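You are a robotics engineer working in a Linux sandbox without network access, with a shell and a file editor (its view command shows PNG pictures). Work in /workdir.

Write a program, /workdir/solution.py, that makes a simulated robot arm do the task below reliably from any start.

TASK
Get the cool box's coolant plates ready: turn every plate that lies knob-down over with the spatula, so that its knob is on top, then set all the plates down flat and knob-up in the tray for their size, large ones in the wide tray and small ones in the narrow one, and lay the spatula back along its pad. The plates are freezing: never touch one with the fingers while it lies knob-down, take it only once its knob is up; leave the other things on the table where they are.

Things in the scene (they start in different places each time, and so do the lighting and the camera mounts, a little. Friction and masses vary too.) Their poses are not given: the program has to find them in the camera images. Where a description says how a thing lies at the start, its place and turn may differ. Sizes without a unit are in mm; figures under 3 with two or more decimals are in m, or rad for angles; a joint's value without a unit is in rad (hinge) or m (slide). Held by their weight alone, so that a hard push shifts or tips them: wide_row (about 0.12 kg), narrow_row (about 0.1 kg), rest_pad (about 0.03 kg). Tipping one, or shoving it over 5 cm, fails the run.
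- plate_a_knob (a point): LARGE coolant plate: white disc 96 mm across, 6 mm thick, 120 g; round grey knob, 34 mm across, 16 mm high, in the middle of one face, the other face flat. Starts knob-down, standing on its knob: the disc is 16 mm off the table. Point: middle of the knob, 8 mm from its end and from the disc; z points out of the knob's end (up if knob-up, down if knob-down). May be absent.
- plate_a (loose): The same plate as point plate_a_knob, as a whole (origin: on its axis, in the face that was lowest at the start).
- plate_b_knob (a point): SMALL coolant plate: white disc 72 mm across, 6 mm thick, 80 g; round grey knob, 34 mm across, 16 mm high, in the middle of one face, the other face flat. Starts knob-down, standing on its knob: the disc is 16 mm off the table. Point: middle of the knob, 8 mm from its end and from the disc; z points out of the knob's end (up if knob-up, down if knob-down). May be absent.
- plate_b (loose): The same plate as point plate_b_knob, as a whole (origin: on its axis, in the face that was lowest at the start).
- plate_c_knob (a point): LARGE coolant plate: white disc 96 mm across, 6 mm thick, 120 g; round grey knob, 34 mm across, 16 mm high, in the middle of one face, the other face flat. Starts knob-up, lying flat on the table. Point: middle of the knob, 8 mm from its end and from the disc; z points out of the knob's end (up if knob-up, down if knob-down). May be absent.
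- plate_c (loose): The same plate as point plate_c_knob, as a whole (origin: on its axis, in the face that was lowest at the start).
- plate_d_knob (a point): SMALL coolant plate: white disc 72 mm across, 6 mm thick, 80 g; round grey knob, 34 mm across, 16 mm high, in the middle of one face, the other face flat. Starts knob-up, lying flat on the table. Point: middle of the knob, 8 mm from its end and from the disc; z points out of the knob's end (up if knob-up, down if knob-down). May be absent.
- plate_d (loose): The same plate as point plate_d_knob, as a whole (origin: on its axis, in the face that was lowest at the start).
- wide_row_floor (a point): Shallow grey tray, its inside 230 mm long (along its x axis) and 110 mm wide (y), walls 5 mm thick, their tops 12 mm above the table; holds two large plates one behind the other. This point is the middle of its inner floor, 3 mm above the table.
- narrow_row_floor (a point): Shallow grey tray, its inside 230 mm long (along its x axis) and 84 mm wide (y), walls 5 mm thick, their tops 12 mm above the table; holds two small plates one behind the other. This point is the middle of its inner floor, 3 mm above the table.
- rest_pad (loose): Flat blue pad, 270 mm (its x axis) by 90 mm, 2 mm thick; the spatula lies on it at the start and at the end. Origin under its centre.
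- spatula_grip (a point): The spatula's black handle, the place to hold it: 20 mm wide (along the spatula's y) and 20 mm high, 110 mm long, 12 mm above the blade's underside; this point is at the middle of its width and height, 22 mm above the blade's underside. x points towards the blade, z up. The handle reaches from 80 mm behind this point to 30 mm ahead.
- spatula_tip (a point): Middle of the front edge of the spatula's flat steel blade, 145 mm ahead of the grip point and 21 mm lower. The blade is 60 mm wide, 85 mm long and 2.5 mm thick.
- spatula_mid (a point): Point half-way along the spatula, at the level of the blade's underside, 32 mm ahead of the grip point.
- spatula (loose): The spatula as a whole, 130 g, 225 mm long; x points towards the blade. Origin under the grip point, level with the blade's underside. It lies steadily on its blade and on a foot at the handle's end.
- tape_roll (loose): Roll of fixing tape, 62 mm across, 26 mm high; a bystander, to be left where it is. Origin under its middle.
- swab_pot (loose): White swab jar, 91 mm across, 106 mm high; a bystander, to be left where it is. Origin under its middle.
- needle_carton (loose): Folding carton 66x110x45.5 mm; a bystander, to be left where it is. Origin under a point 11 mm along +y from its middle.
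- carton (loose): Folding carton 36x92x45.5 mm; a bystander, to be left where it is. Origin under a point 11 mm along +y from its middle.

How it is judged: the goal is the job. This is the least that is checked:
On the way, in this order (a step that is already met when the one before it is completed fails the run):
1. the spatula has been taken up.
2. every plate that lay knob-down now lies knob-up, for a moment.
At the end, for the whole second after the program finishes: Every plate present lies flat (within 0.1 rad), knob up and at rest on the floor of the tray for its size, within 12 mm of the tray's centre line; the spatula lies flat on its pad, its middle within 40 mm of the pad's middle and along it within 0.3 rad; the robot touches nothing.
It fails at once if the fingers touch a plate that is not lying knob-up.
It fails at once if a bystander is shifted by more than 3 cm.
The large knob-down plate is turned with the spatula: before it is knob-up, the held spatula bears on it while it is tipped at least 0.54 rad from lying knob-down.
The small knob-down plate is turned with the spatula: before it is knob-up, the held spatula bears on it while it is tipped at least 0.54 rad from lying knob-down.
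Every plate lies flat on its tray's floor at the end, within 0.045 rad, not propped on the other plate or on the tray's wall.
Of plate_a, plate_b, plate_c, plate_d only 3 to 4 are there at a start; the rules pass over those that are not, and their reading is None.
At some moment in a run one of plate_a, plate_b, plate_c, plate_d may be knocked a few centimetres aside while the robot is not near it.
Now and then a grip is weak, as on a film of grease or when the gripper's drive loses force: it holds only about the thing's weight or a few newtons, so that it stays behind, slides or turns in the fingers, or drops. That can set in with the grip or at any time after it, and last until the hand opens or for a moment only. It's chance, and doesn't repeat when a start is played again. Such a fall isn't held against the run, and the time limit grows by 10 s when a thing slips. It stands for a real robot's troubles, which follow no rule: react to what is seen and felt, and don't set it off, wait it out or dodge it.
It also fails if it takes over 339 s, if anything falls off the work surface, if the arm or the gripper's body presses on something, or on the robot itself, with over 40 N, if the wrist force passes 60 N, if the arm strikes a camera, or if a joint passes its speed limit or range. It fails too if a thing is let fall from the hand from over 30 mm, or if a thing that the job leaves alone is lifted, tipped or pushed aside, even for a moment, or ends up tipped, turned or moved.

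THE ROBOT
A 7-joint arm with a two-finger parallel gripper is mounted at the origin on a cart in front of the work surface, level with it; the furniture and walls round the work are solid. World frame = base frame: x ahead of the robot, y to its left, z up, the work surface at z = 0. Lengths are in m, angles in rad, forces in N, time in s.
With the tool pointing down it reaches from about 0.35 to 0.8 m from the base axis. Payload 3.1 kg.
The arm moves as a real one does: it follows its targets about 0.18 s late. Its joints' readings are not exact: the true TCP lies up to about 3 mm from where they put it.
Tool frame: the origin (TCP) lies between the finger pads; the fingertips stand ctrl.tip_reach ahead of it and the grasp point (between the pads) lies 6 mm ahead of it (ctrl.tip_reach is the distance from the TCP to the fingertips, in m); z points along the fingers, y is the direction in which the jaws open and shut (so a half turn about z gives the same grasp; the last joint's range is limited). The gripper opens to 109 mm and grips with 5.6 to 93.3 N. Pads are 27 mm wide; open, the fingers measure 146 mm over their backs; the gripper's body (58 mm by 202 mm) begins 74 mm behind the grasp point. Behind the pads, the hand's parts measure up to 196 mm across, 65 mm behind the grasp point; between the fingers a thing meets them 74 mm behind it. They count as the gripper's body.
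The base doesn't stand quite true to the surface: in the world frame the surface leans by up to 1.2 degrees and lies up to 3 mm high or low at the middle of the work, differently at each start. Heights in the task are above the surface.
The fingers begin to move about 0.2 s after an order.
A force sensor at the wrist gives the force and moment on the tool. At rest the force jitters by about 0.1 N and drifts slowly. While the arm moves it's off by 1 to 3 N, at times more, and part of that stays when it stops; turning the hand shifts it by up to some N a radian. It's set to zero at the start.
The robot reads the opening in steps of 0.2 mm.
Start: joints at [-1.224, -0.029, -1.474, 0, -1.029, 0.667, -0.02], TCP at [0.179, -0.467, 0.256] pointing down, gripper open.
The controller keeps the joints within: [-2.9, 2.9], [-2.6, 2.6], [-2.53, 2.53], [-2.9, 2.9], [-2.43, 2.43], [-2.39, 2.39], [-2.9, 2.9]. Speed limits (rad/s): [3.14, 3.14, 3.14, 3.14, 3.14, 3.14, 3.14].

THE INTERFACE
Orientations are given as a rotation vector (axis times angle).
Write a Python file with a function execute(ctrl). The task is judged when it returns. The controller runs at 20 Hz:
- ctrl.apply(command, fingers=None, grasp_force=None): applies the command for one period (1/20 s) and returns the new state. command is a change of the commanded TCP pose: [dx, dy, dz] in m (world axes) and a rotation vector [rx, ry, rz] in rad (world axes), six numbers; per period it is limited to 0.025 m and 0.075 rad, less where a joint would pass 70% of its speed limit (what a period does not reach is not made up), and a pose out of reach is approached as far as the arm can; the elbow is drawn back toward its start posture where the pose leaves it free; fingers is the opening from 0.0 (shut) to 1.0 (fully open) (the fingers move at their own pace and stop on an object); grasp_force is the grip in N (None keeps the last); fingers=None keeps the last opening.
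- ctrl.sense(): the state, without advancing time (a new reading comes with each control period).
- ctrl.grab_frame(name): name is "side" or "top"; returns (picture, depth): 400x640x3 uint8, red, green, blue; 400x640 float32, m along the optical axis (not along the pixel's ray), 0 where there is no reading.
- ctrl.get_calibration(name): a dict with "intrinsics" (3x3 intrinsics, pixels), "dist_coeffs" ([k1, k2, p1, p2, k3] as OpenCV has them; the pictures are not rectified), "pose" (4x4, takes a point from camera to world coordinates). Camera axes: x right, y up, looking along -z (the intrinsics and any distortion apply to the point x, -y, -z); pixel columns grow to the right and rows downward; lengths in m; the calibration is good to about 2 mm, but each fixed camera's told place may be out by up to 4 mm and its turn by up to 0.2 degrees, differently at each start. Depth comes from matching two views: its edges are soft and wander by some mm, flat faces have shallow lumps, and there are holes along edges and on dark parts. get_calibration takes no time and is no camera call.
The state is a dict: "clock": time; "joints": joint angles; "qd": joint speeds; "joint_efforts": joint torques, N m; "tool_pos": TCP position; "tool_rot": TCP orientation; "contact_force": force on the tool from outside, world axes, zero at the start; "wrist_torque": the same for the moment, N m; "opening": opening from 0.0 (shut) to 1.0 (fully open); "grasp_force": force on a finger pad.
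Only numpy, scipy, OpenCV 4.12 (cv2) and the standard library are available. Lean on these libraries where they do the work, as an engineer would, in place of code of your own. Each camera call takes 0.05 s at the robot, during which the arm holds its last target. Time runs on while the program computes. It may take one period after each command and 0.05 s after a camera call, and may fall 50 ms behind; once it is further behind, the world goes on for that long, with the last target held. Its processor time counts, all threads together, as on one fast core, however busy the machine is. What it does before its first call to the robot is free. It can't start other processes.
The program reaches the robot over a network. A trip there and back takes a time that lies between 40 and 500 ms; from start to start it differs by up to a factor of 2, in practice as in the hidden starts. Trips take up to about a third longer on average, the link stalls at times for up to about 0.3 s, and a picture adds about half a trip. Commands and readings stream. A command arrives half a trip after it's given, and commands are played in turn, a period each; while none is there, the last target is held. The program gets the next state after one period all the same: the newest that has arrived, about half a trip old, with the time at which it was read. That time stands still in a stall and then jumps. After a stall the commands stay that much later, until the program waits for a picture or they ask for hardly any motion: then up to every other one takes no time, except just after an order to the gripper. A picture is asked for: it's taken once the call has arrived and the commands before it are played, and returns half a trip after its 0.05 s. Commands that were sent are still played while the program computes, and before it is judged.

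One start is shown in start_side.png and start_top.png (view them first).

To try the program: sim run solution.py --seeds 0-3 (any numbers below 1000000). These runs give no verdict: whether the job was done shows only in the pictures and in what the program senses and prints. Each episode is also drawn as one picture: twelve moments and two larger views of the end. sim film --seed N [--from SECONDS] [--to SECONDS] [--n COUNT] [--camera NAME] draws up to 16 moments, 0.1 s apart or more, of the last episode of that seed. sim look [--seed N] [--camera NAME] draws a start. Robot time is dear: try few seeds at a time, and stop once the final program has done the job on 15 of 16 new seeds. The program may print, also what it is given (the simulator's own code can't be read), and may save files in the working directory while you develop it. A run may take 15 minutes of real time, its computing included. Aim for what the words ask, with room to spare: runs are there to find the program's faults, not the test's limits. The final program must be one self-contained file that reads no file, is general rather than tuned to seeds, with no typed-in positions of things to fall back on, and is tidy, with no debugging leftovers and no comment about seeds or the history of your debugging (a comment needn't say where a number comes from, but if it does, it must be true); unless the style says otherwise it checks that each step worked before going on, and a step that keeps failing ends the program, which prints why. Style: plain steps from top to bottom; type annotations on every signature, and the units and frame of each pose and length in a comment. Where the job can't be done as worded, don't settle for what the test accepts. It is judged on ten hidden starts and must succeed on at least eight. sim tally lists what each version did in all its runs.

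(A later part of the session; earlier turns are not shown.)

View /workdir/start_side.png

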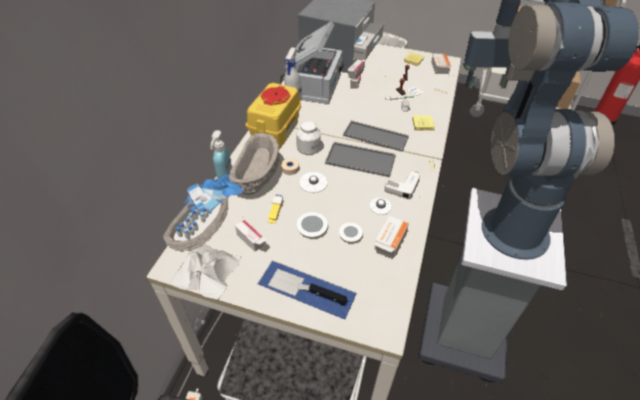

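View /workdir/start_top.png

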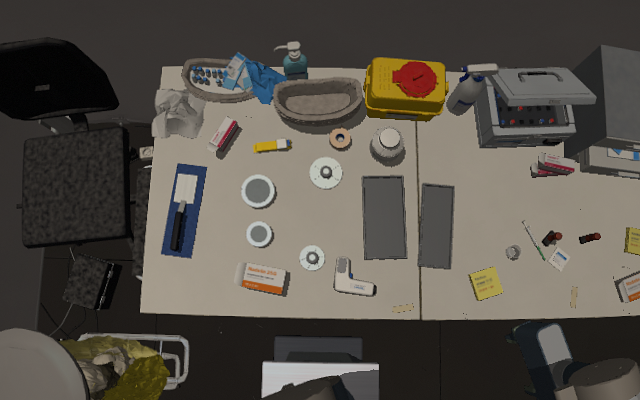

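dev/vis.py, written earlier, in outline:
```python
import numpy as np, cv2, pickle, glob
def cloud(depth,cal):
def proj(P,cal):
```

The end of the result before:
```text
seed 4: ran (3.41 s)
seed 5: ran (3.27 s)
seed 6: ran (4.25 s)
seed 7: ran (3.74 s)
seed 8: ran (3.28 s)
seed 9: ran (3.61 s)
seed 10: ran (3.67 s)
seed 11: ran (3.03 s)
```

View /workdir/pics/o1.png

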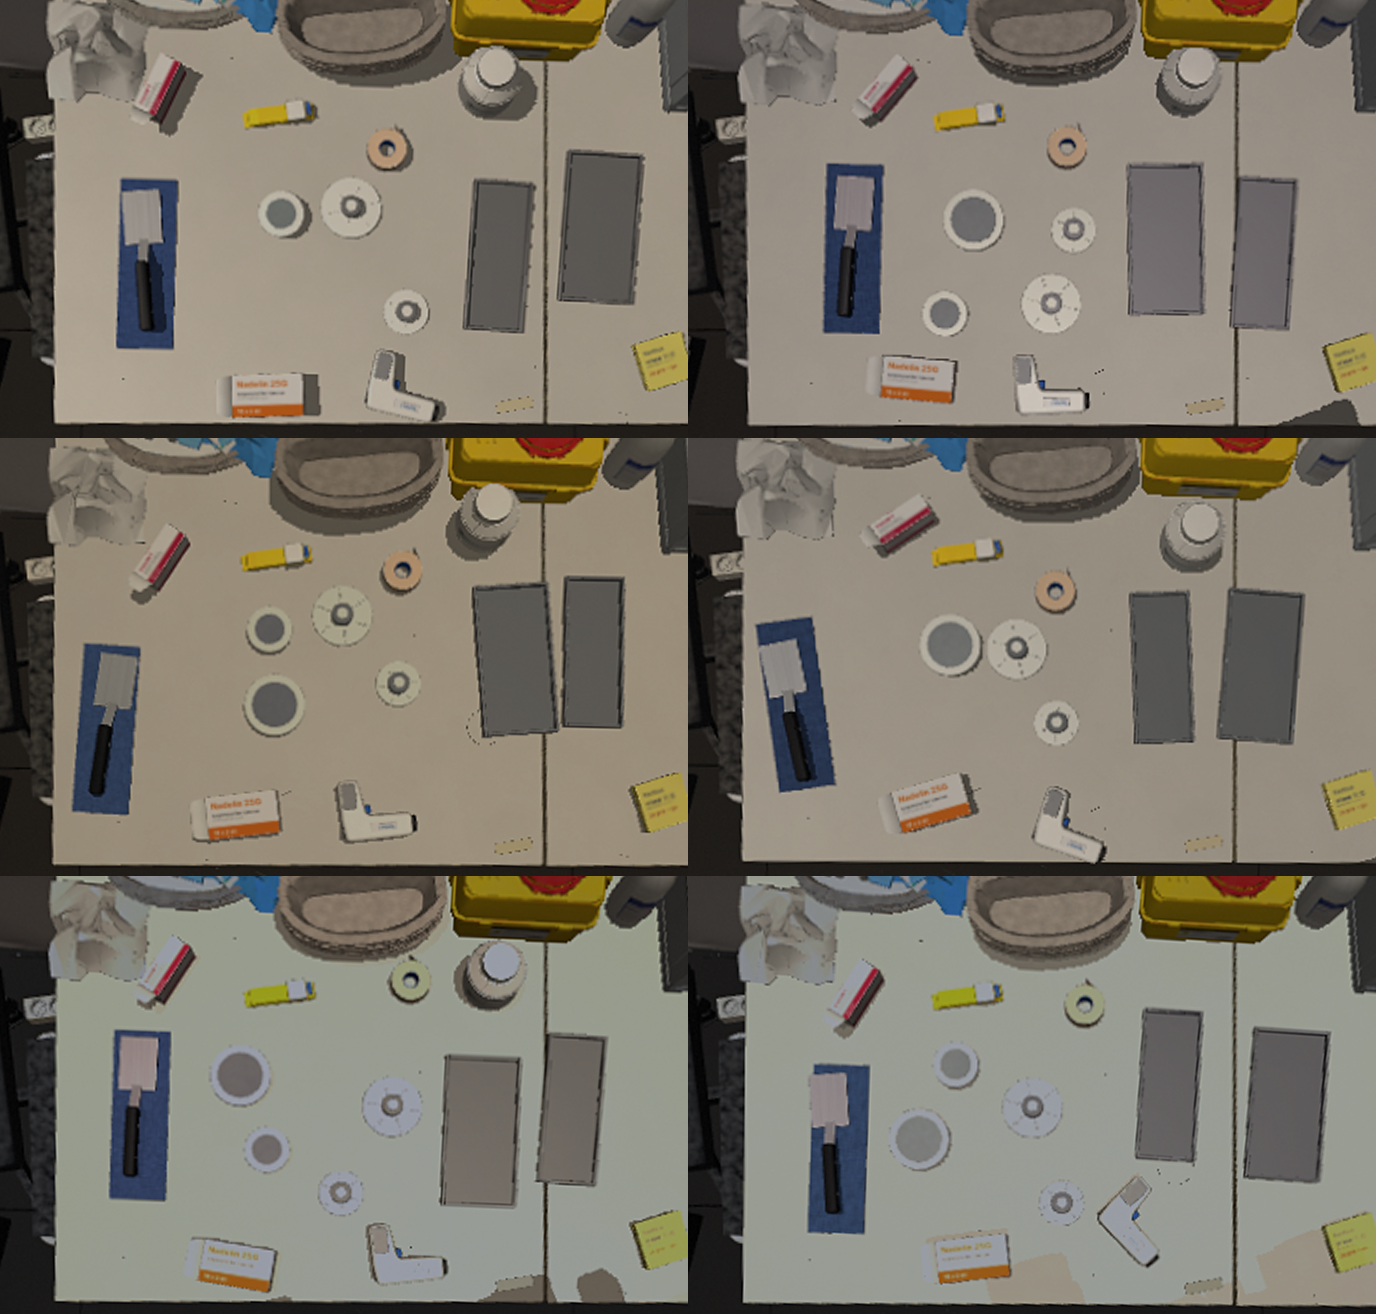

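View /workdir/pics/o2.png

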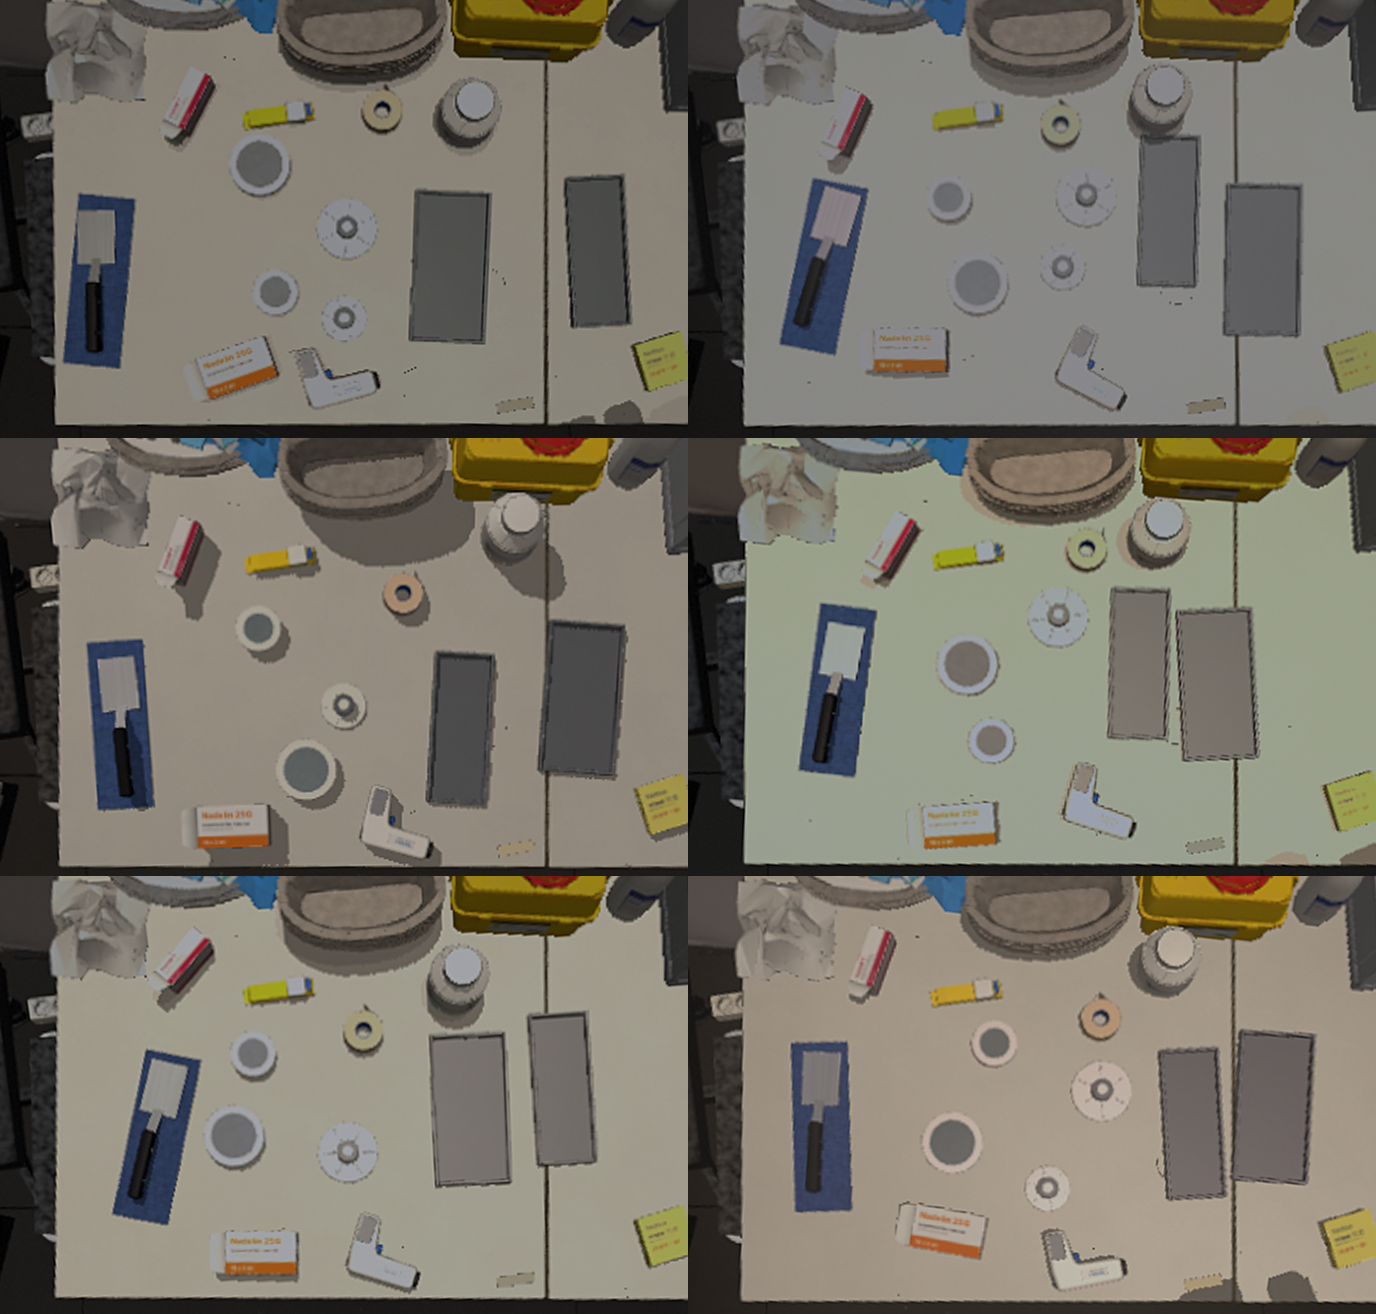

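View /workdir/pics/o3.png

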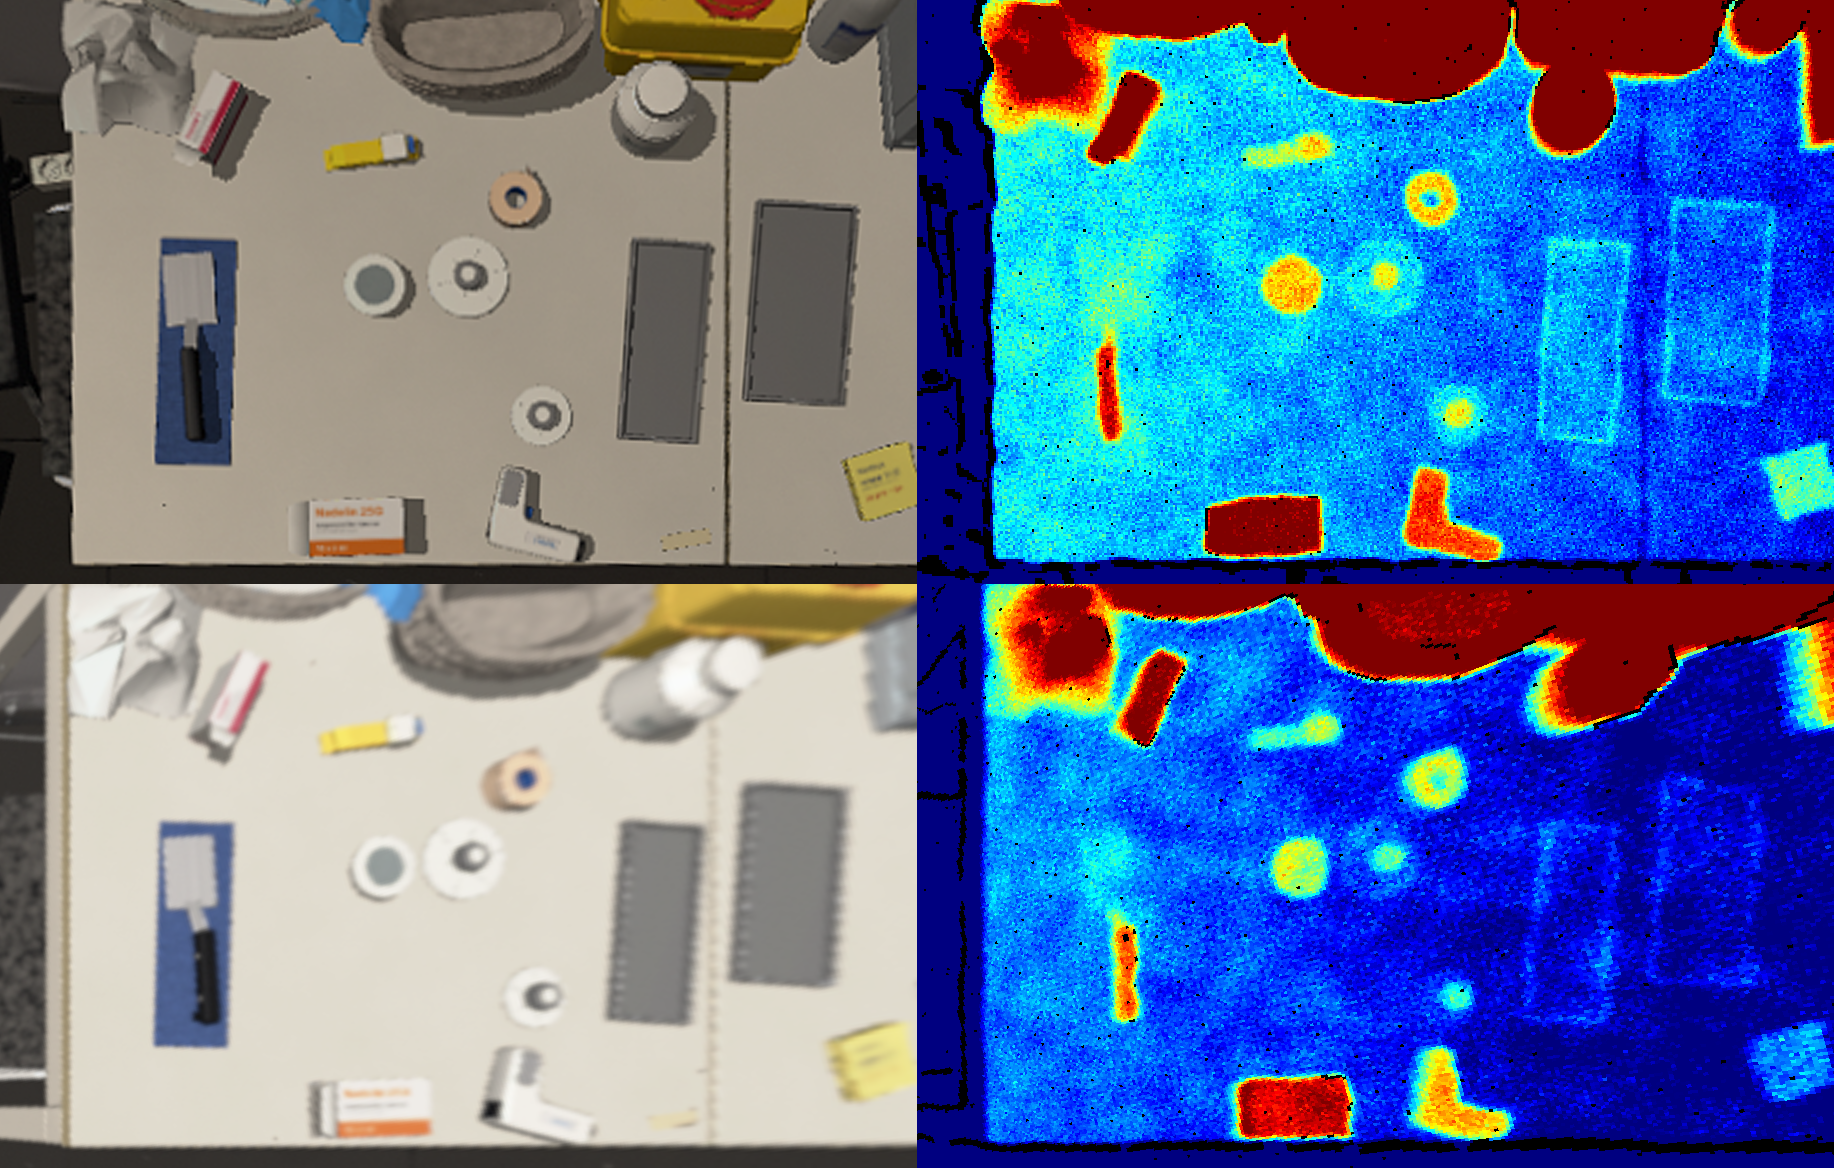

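```bash
cd /workdir; cat > dev/ex1.py <<'E'
import numpy as np, pickle
from scipy.spatial.transform import Rotation as Ro
def execute(ctrl):
    log=[]; pics=[]
    s=ctrl.sense(); st={'p':s['tool_pos'].copy(),'R':Ro.from_rotvec(s['tool_rot'])}
    def step(d,**k):
        s=ctrl.apply(d,**k); st['p']=st['p']+d[:3]; st['R']=Ro.from_rotvec(d[3:])*st['R']
        log.append((dict(s),st['p'].copy(),st['R'].as_rotvec())); return s
    def wait(n,**k):
        for i in range(n): s=step(np.zeros(6),**k)
        return s
    def ori(yaw,pitch=0): return Ro.from_euler('z',yaw)*Ro.from_euler('y',pitch)*Ro.from_euler('y',np.pi)
    def move(p,R,v=0.25,w=0.9,n_wait=20):
        d=np.r_[np.array(p)-st['p'],(R*st['R'].inv()).as_rotvec()]
        n=int(max(np.linalg.norm(d[:3])/v,np.linalg.norm(d[3:])/w,0.3)*1.57*20)
        u=np.diff(0.5-0.5*np.cos(np.linspace(0,np.pi,n+1)))
        for a in u: step(d*a)
        s=wait(n_wait)
        print(round(s['clock'],2),np.round(p,3),'err',np.round((s['tool_pos']-st['p'])*1e3,1),np.round((Ro.from_rotvec(s['tool_rot'])*st['R'].inv()).as_rotvec(),3),'q',np.round(s['joints'],2),'F',np.round(s['contact_force'],1))
    def snap(): pics.append((ctrl.grab_frame('top'),ctrl.grab_frame('side'),dict(ctrl.sense())))
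    wait(20); move(st['p'],st['R'])
    move([0.45,-0.25,0.2],ori(-0.5)); snap()
    move([0.5,0.0,0.15],ori(0)); snap()
    move([0.5,0.42,0.12],ori(0)); snap()
    move([0.5,0.3,0.12],ori(-1.57,0.3)); snap()
    move([0.72,0.2,0.12],ori(-2.1,0.3)); snap()
    move([0.55,0.0,0.12],ori(0,0.3))
    move([0.33,0.15,0.1],ori(0,0.3)); snap()
    move([0.55,-0.02,0.12],ori(1.57,0.3)); snap()
    move([0.75,0.0,0.12],ori(2.3,0.3))
    move([0.48,0.2,0.1],ori(0)); wait(20,fingers=0.3); snap()
    move([0.48,0.2,0.035],ori(0))
    f0=ctrl.sense()['contact_force'][2]
    for i in range(40):
        step(np.array([0,0,-0.001,0,0,0.])); s=wait(9)
        print(np.round(st['p'][2]*1e3,1),np.round(s['tool_pos']*1e3,1),np.round(s['contact_force'],1))
        if s['contact_force'][2]-f0>12: break
    wait(20); print(ctrl.sense()['contact_force'])
    move([0.48,0.2,0.1],ori(0))
    pickle.dump((log,pics,ctrl.get_calibration('top'),ctrl.get_calibration('side')),open('/workdir/data/ex1.pkl','wb'))
E
time sim run dev/ex1.py --seeds 0; ls pics
```

```text
seed 0: ran (61.43 s)
  peaks (forces smoothed over 0.04 s; joint_speed as a share of its limit): {'wrist_N': 17.64, 'joint_speed': 0.31}
  printed:
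    2.37 [ 0.178 -0.46   0.246] err [-0.1  0.2 -0.2] [0.001 0.    0.   ] q [-1.22 -0.02 -1.49  0.   -1.03  0.67 -0.02] F [-0.   0.4 -0.7]
    5.51 [ 0.45 -0.25  0.2 ] err [ 1.6 -6.7  9.7] [-0.012 -0.018 -0.   ] q [-0.54  0.02 -1.53 -0.   -0.98  0.6  -0.03] F [-1.7 -0.1 -0.5]
    8.76 [0.5  0.   0.15] err [ 1.7 -6.8  9.7] [-0.002 -0.021 -0.   ] q [-0.03 -0.   -1.65 -0.   -0.97  0.51 -0.03] F [-2.2 -0.6 -0.3]
    12.97 [0.5  0.42 0.12] err [ 1.8 -6.7  9.8] [-0.002 -0.022 -0.   ] q [ 0.68  0.46 -1.21 -0.02 -0.77  0.68  0.69] F [-2.  -0.6 -0.4]
    17.33 [0.5  0.3  0.12] err [ 1.7 -6.6  9.7] [-0.021  0.002  0.   ] q [ 0.3   0.16 -1.59  0.27 -0.86  0.47  1.81] F [ 0.6  0.1 -0.1]
    20.47 [0.72 0.2  0.12] err [ 1.5 -6.6  9.8] [-0.018  0.013  0.001] q [ 0.12  0.57 -1.12  0.23 -0.67  0.63  2.17] F [ 1.2 -0.9  0. ]
    25.77 [0.55 0.   0.12] err [ 1.9 -6.6  9.6] [-0.002 -0.022  0.   ] q [-0.02  0.52 -1.15 -0.01 -0.88  0.87 -0.02] F [-2.2 -0.4  0.5]
    28.42 [0.33 0.15 0.1 ] err [ 1.8 -6.8  9.6] [-0.002 -0.022 -0.   ] q [ 0.28 -0.02 -1.79  0.07 -1.09  0.56  0.28] F [-2.5 -0.5  0.4]
    32.96 [ 0.55 -0.02  0.12] err [ 1.7 -6.6  9.6] [ 0.021 -0.002  0.   ] q [ 0.16  0.22 -1.52 -0.28 -0.89  0.56 -1.37] F [-1.8 -3.5 -0. ]
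    35.82 [0.75 0.   0.12] err [ 1.7 -6.7 10.2] [0.017 0.013 0.   ] q [ 0.11  0.6  -1.09 -0.23 -0.65  0.64 -2.15] F [-0.5 -3.9  0. ]
    40.81 [0.48 0.2  0.1 ] err [ 1.8 -6.6  9.7] [-0.002 -0.022 -0.   ] q [ 0.37  0.1  -1.65 -0.01 -0.91  0.46  0.37] F [-2.1 -0.4 -0.3]
    43.88 [0.48  0.2   0.035] err [ 2.1 -6.3 10.2] [-0.001 -0.022 -0.   ] q [ 0.37  0.18 -1.71 -0.01 -0.84  0.39  0.37] F [-2.3 -0.7 -0.3]
    34.0 [481.4 193.4  43.6] [-2.7 -0.8 -0.8]
    33.0 [481.5 193.3  42.7] [-2.2 -0.6 -0.6]
    32.0 [481.6 193.4  41.8] [-2.4 -0.9 -0.5]
    31.0 [481.6 193.3  40.8] [-2.6 -0.7 -0.3]
    30.0 [481.5 193.3  39.7] [-2.5 -0.6 -0.5]
    29.0 [481.5 193.3  38.7] [-2.3 -0.5 -0.4]
    28.0 [481.5 193.3  37.7] [-2.4 -0.4 -0.3]
    27.0 [481.5 193.3  36.7] [-2.  -0.3 -0.4]
    26.0 [481.5 193.3  35.7] [-2.3 -0.5 -0.4]
    25.0 [481.6 193.3  34.7] [-2.4 -0.4 -0.3]
    24.0 [481.5 193.2  33.7] [-2.2 -0.5 -0.2]
    23.0 [481.5 193.3  32.7] [-2.2 -0.8 -0.1]
    22.0 [481.5 193.4  31.7] [-1.9 -0.6 -0.3]
    21.0 [481.5 193.4  30.7] [-2.5 -0.3 -0.4]
    20.0 [481.4 193.4  29.6] [-2.3 -0.5 -0.7]
    19.0 [481.5 193.4  28.7] [-2.3 -0.6 -0.5]
    18.0 [481.5 193.4  27.7] [-2.4 -0.8 -0.7]
    17.0 [481.5 193.4  26.7] [-2.2 -0.8 -0.3]
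    16.0 [481.5 193.4  25.7] [-2.4 -0.4 -0.6]
    15.0 [481.5 193.3  24.7] [-2.5 -1.  -0.6]
    14.0 [481.6 193.2  23.7] [-2.6 -0.6 -0.4]
    13.0 [481.6 193.3  22.7] [-2.5 -0.7 -0.4]
    12.0 [481.6 193.2  21.7] [-2.  -0.4 -0.2]
    11.0 [481.6 193.2  20.7] [-2.5 -0.4 -0.7]
    10.0 [481.8 193.3  19.8] [-2.1 -0.9  1.2]
    9.0 [481.8 193.3  19.7] [-4.4 -1.5  9.3]
    8.0 [481.9 193.3  19.7] [-5.8 -2.6 16.7]
    [-5.91525536 -2.47759558 17.13159317]
    59.92 [0.48 0.2  0.1 ] err [ 1.6 -6.7  9.5] [-0.002 -0.021 -0.   ] q [ 0.37  0.09 -1.66 -0.01 -0.9   0.47  0.37] F [-1.9 -0.6 -0.3]
seed 0 drawn, picture: /workdir/pics/film_13_0.png
1 run
film_13_0.png
o1.png
o2.png
o3.png

real	1m15.318s
user	0m0.029s
sys	0m0.005s
```

```bash
cd /workdir; cat > dev/v2.py <<'E'
import sys; sys.path.insert(0,'dev')
from vis import *
log,pics,ct,cs=pickle.load(open('data/ex1.pkl','rb'))
ims=[np.hstack([p[0][0],p[1][0]])[...,::-1] for p in pics]
cv2.imwrite('pics/a.png',np.vstack(ims[:4])); cv2.imwrite('pics/b.png',np.vstack(ims[4:]))
from scipy.spatial.transform import Rotation as Ro
from scipy.optimize import least_squares
Q=np.array([l[0]['joints'] for l in log])[::4]; P=np.array([l[0]['tool_pos'] for l in log])[::4]; R=Ro.from_rotvec([l[0]['tool_rot'] for l in log][::4])
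import itertools
for sg in itertools.product([1,-1],repeat=6):
    ax=np.array([[0,0,1],[0,sg[0],0],[0,sg[1],0],[0,0,sg[2]],[0,sg[3],0],[0,sg[4],0],[0,0,sg[5]]],float)
    Rs=[Ro.identity(len(Q))]
    for i in range(7): Rs.append(Rs[-1]*Ro.from_rotvec(Q[:,i:i+1]*ax[i]))
    E=Rs[-1].inv()*R
    e=(E*E.mean().inv()).magnitude().max()
    if e<0.05:
        print(sg,e,E.mean().as_rotvec())
        A=np.concatenate([r.as_matrix() for r in Rs],2).reshape(-1,24)
        x=np.linalg.lstsq(A,P.ravel(),rcond=1e-5)[0]; print(x.reshape(8,3).round(4),np.abs(A@x-P.ravel()).max())
E
python3 dev/v2.py
```

View /workdir/pics/a.png

View /workdir/pics/b.png

```text
(1, -1, 1, -1, 1, 1) 1.2907927789673603e-15 [1.65020238e-18 0.00000000e+00 4.13949572e-18]
[[ 0.      0.      0.183 ]
 [-0.      0.0057  0.183 ]
 [ 0.      0.0057  0.2961]
 [ 0.      0.0057  0.2144]
 [ 0.     -0.0023  0.2144]
 [-0.     -0.0023  0.1345]
 [ 0.     -0.0023  0.1772]
 [ 0.     -0.      0.1772]] 1.1102230246251565e-15
```

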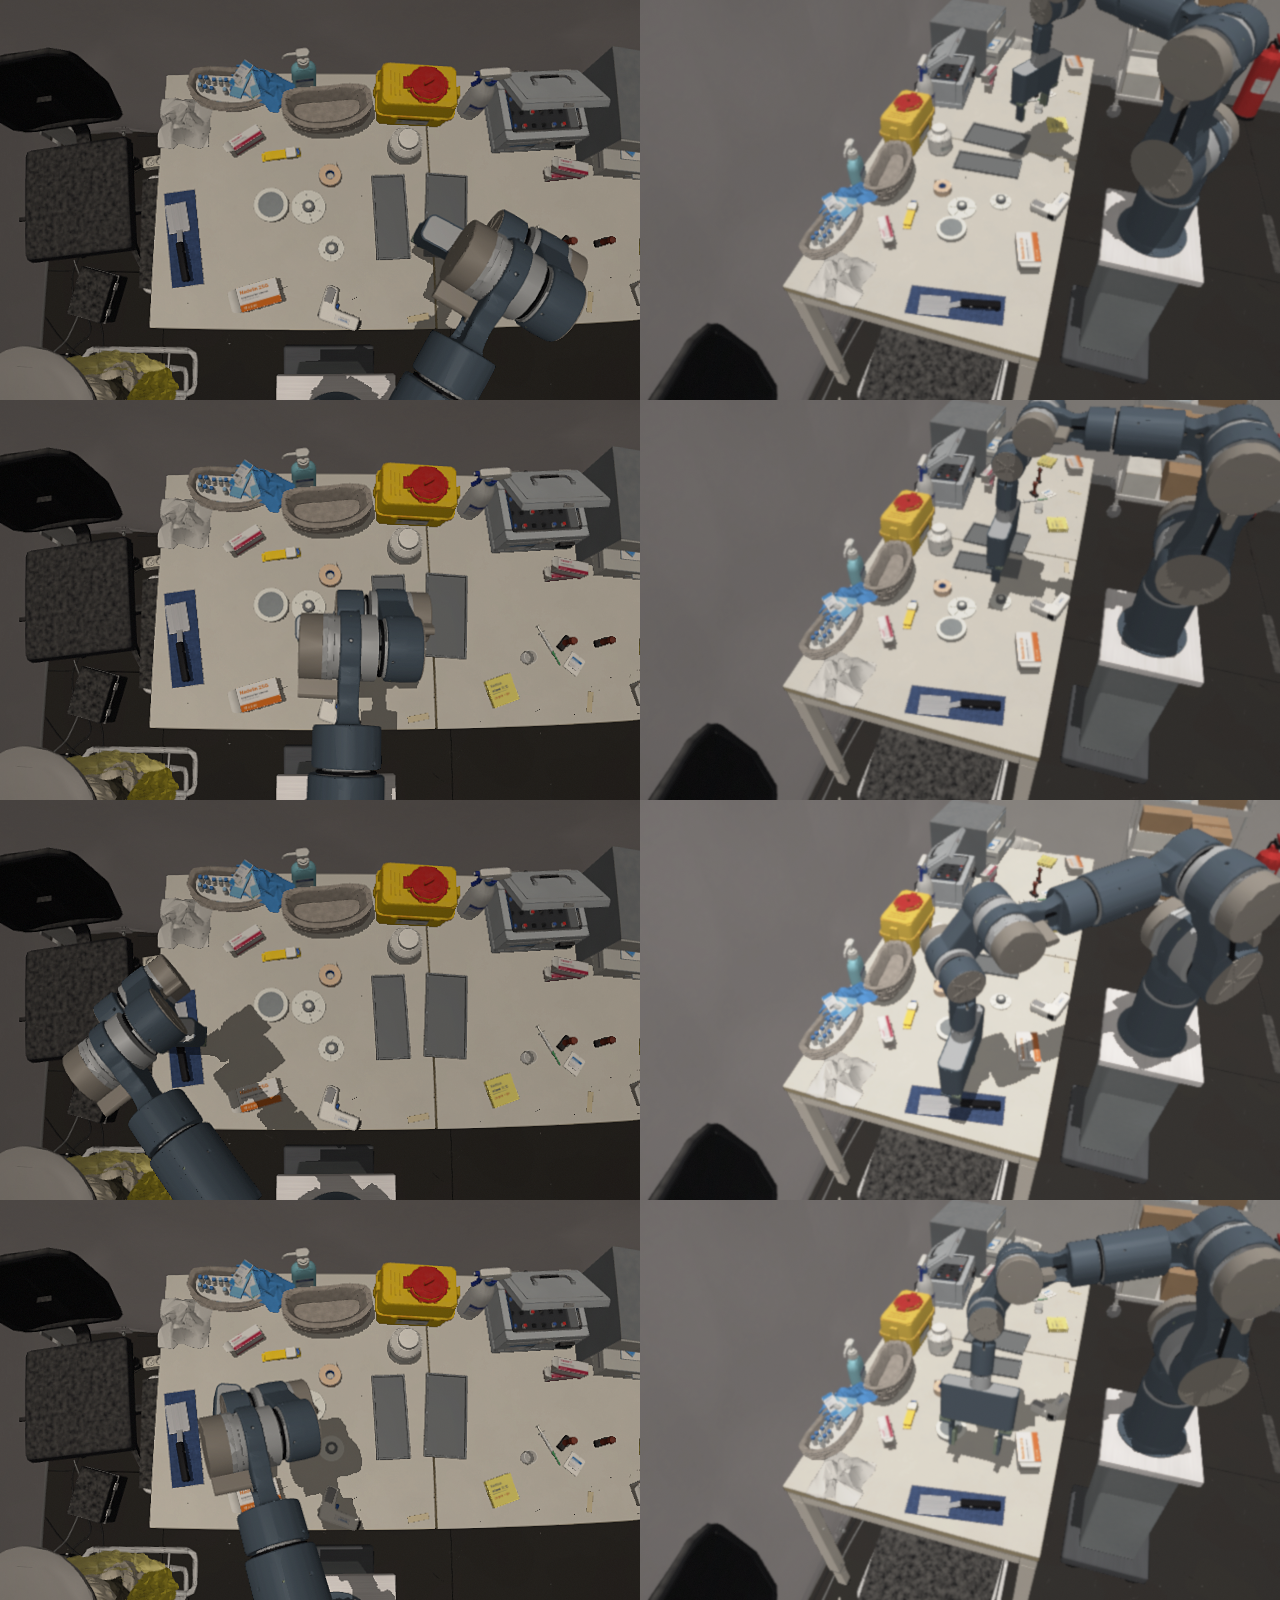

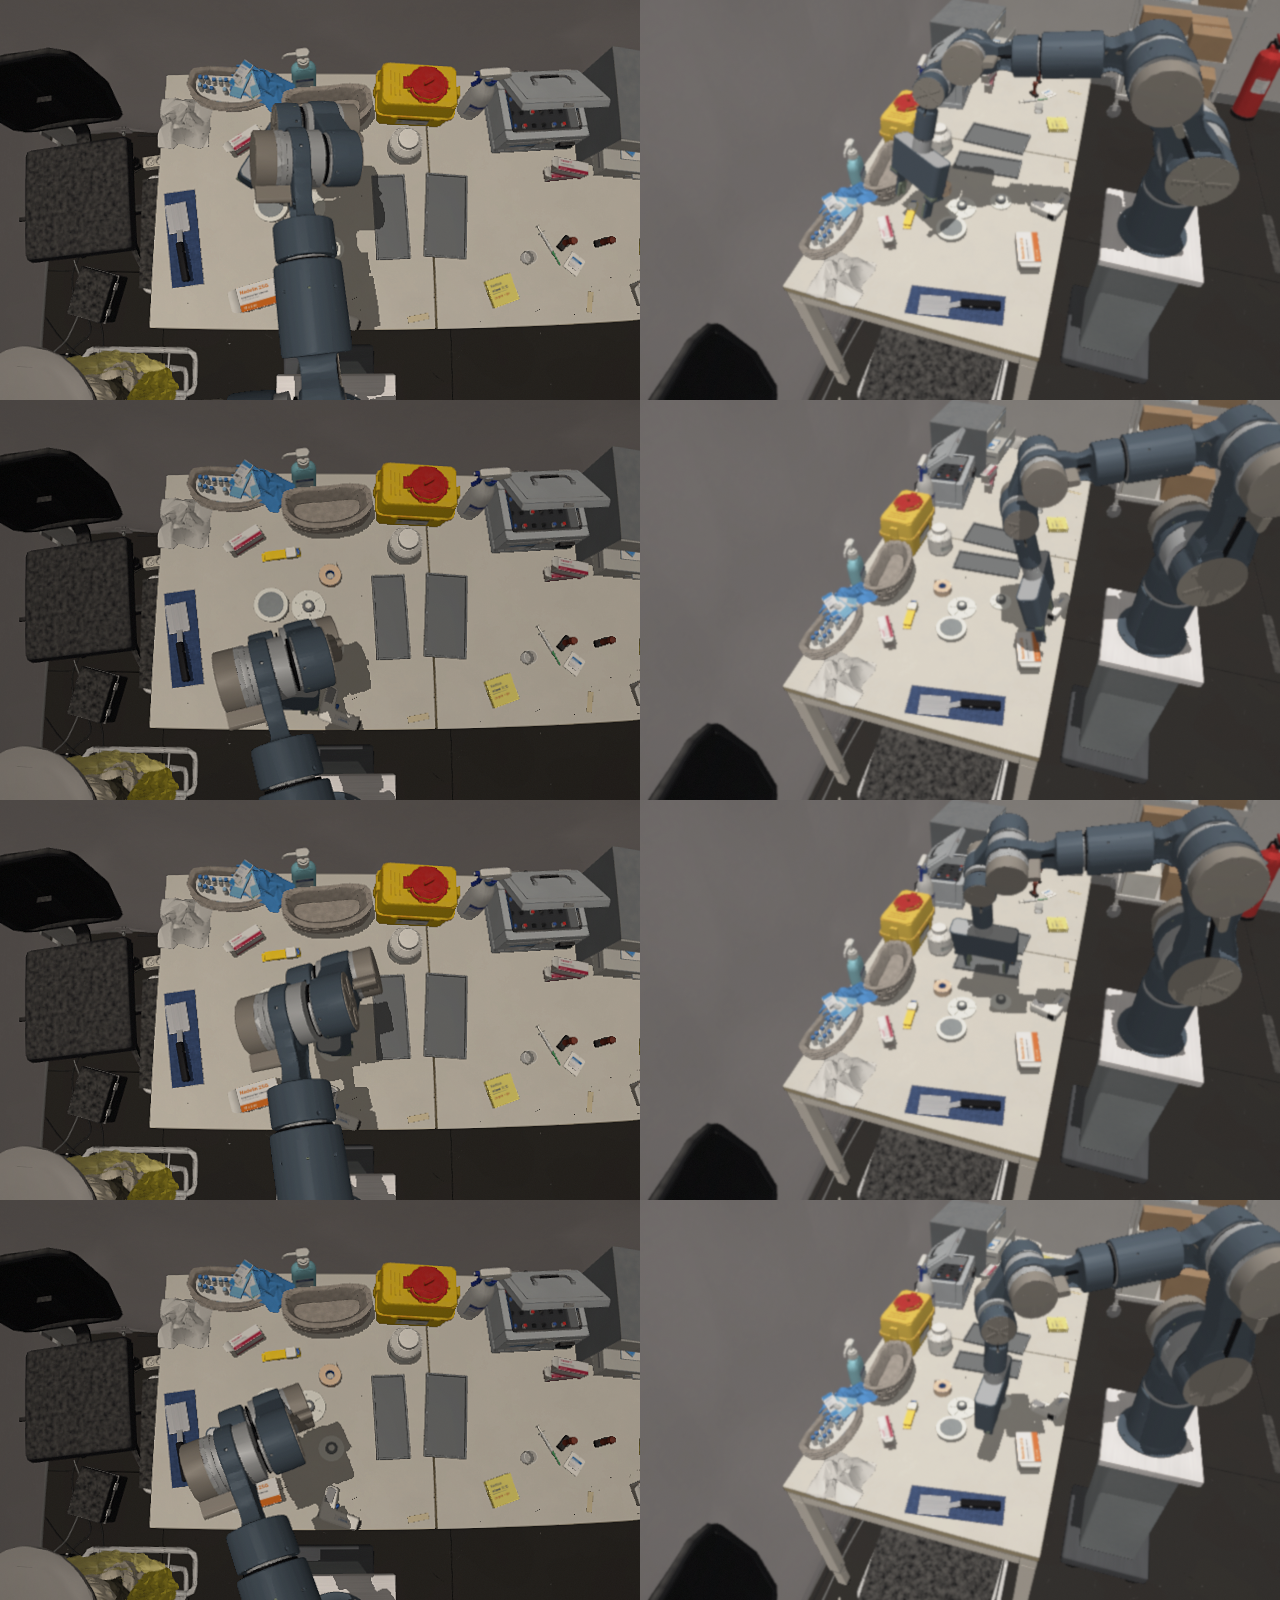

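```bash
cd /workdir; cat > dev/v3.py <<'E'
import sys; sys.path.insert(0,'dev')
from vis import *
rows=[]
for k in (0,4,7,8):
    d=pickle.load(open(files[k],'rb')); cal=d['top_cal']
    img=np.mean([f[0] for f in d['top']],0).astype(np.uint8)
    D=np.array([f[1] for f in d['top']]); dep=D.sum(0)/np.maximum((D>0).sum(0),1)
    P=cloud(dep,cal); m=(P[...,0]>.3)&(P[...,0]<.8)&(abs(P[...,1])<.48)&(abs(P[...,2])<.025)
    for t in(.01,.006,.004,.004):
        c=np.linalg.lstsq(np.c_[P[m][:,:2],np.ones(m.sum())],P[m][:,2],rcond=None)[0]
        H=P[...,2]-P[...,:2]@c[:2]-c[2]; m=(P[...,0]>.3)&(P[...,0]<.8)&(abs(P[...,1])<.48)&(abs(H)<t)
    print(c,H[m].std(),(D[0]-D[1])[m&(D[0]>0)&(D[1]>0)].std()/1.414, np.std(d['top'][0][0].astype(float)-d['top'][1][0]))
    col=cv2.applyColorMap(np.clip((H+0.005)/0.03*255,0,255).astype(np.uint8),cv2.COLORMAP_JET); col[dep==0]=0
    rows.append(np.hstack([cv2.resize(a[140:290,150:480],None,fx=3,fy=3,interpolation=cv2.INTER_NEAREST) for a in(img[...,::-1],col)]))
cv2.imwrite('pics/a.png',np.vstack(rows))
log=pickle.load(open('data/ex1.pkl','rb'))[0]
F=np.array([np.r_[l[0]['contact_force'],l[0]['wrist_torque']] for l in log])
np.set_printoptions(suppress=True,linewidth=150,precision=3)
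print(F[180:270:3]); print(F[900:1000].std(0))
E
python3 dev/v3.py
```

View /workdir/pics/a.png

```text
[ 0.00371787  0.01430619 -0.00096262] 0.0018070502418651986 0.0029757863 0.8329428854142054
[-0.001627    0.01684881 -0.00375103] 0.0018380215711636839 0.0029922435 0.9873937466701267
[-0.01331591  0.0012703   0.01114027] 0.001849639028198504 0.0029697537 0.9211232164107724
[ 0.00361314 -0.00805188 -0.00089339] 0.0018240073943802202 0.0028569004 0.8614633024555332
[[-3.649  0.083  0.137 -0.009  0.124 -0.018]
 [-2.619 -1.142 -1.17  -0.022  0.121 -0.017]
 [-1.559 -1.564  0.333 -0.012  0.114 -0.02 ]
 [-1.353 -1.401  1.426  0.005  0.119 -0.001]
 [-2.627 -1.955 -1.707  0.02   0.111 -0.015]
 [-1.899 -1.387 -0.585  0.008  0.098 -0.026]
 [-3.718 -0.708 -0.039  0.021  0.089 -0.03 ]
 [-3.093 -0.659 -0.208  0.049  0.113 -0.016]
 [-2.314 -1.836 -2.359  0.038  0.124 -0.005]
 [-2.828 -0.084 -0.851  0.048  0.106 -0.013]
 [-1.023 -1.62   0.003  0.058  0.089 -0.03 ]
 [-1.844 -1.463 -1.401  0.097  0.099 -0.023]
 [-2.463 -1.134 -1.19   0.091  0.093 -0.035]
 [-2.203 -0.598 -0.578  0.086  0.095 -0.002]
 [-2.246  0.124 -0.083  0.073  0.119 -0.024]
 [-2.263 -0.387 -0.19   0.017  0.099 -0.032]
 [-2.281 -0.438 -0.133  0.027  0.102 -0.022]
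 [-2.24  -0.468 -0.537  0.03   0.112 -0.021]
 [-2.133 -0.669 -0.453  0.027  0.102 -0.011]
 [-2.258 -0.547 -0.348  0.032  0.103 -0.031]
 [-2.343 -0.716 -0.477  0.019  0.105 -0.02 ]
 [-2.381 -0.4   -0.081  0.012  0.107 -0.033]
 [-2.412  0.624 -0.45   0.067  0.105 -0.023]
 [-2.405  0.042 -0.101  0.032  0.09  -0.016]
 [-2.235 -0.045 -0.781  0.024  0.08  -0.013]
 [-2.026  0.286 -0.297  0.002  0.059 -0.017]
 [-1.984 -0.348 -0.152 -0.035  0.017  0.004]
 [-2.5   -0.389 -0.882 -0.041 -0.008 -0.011]
 [-2.061 -0.535  0.705 -0.103 -0.028 -0.001]
 [-0.177  0.836  0.581 -0.123 -0.037  0.007]]
[0.207 0.211 0.22  0.011 0.016 0.01 ]
```

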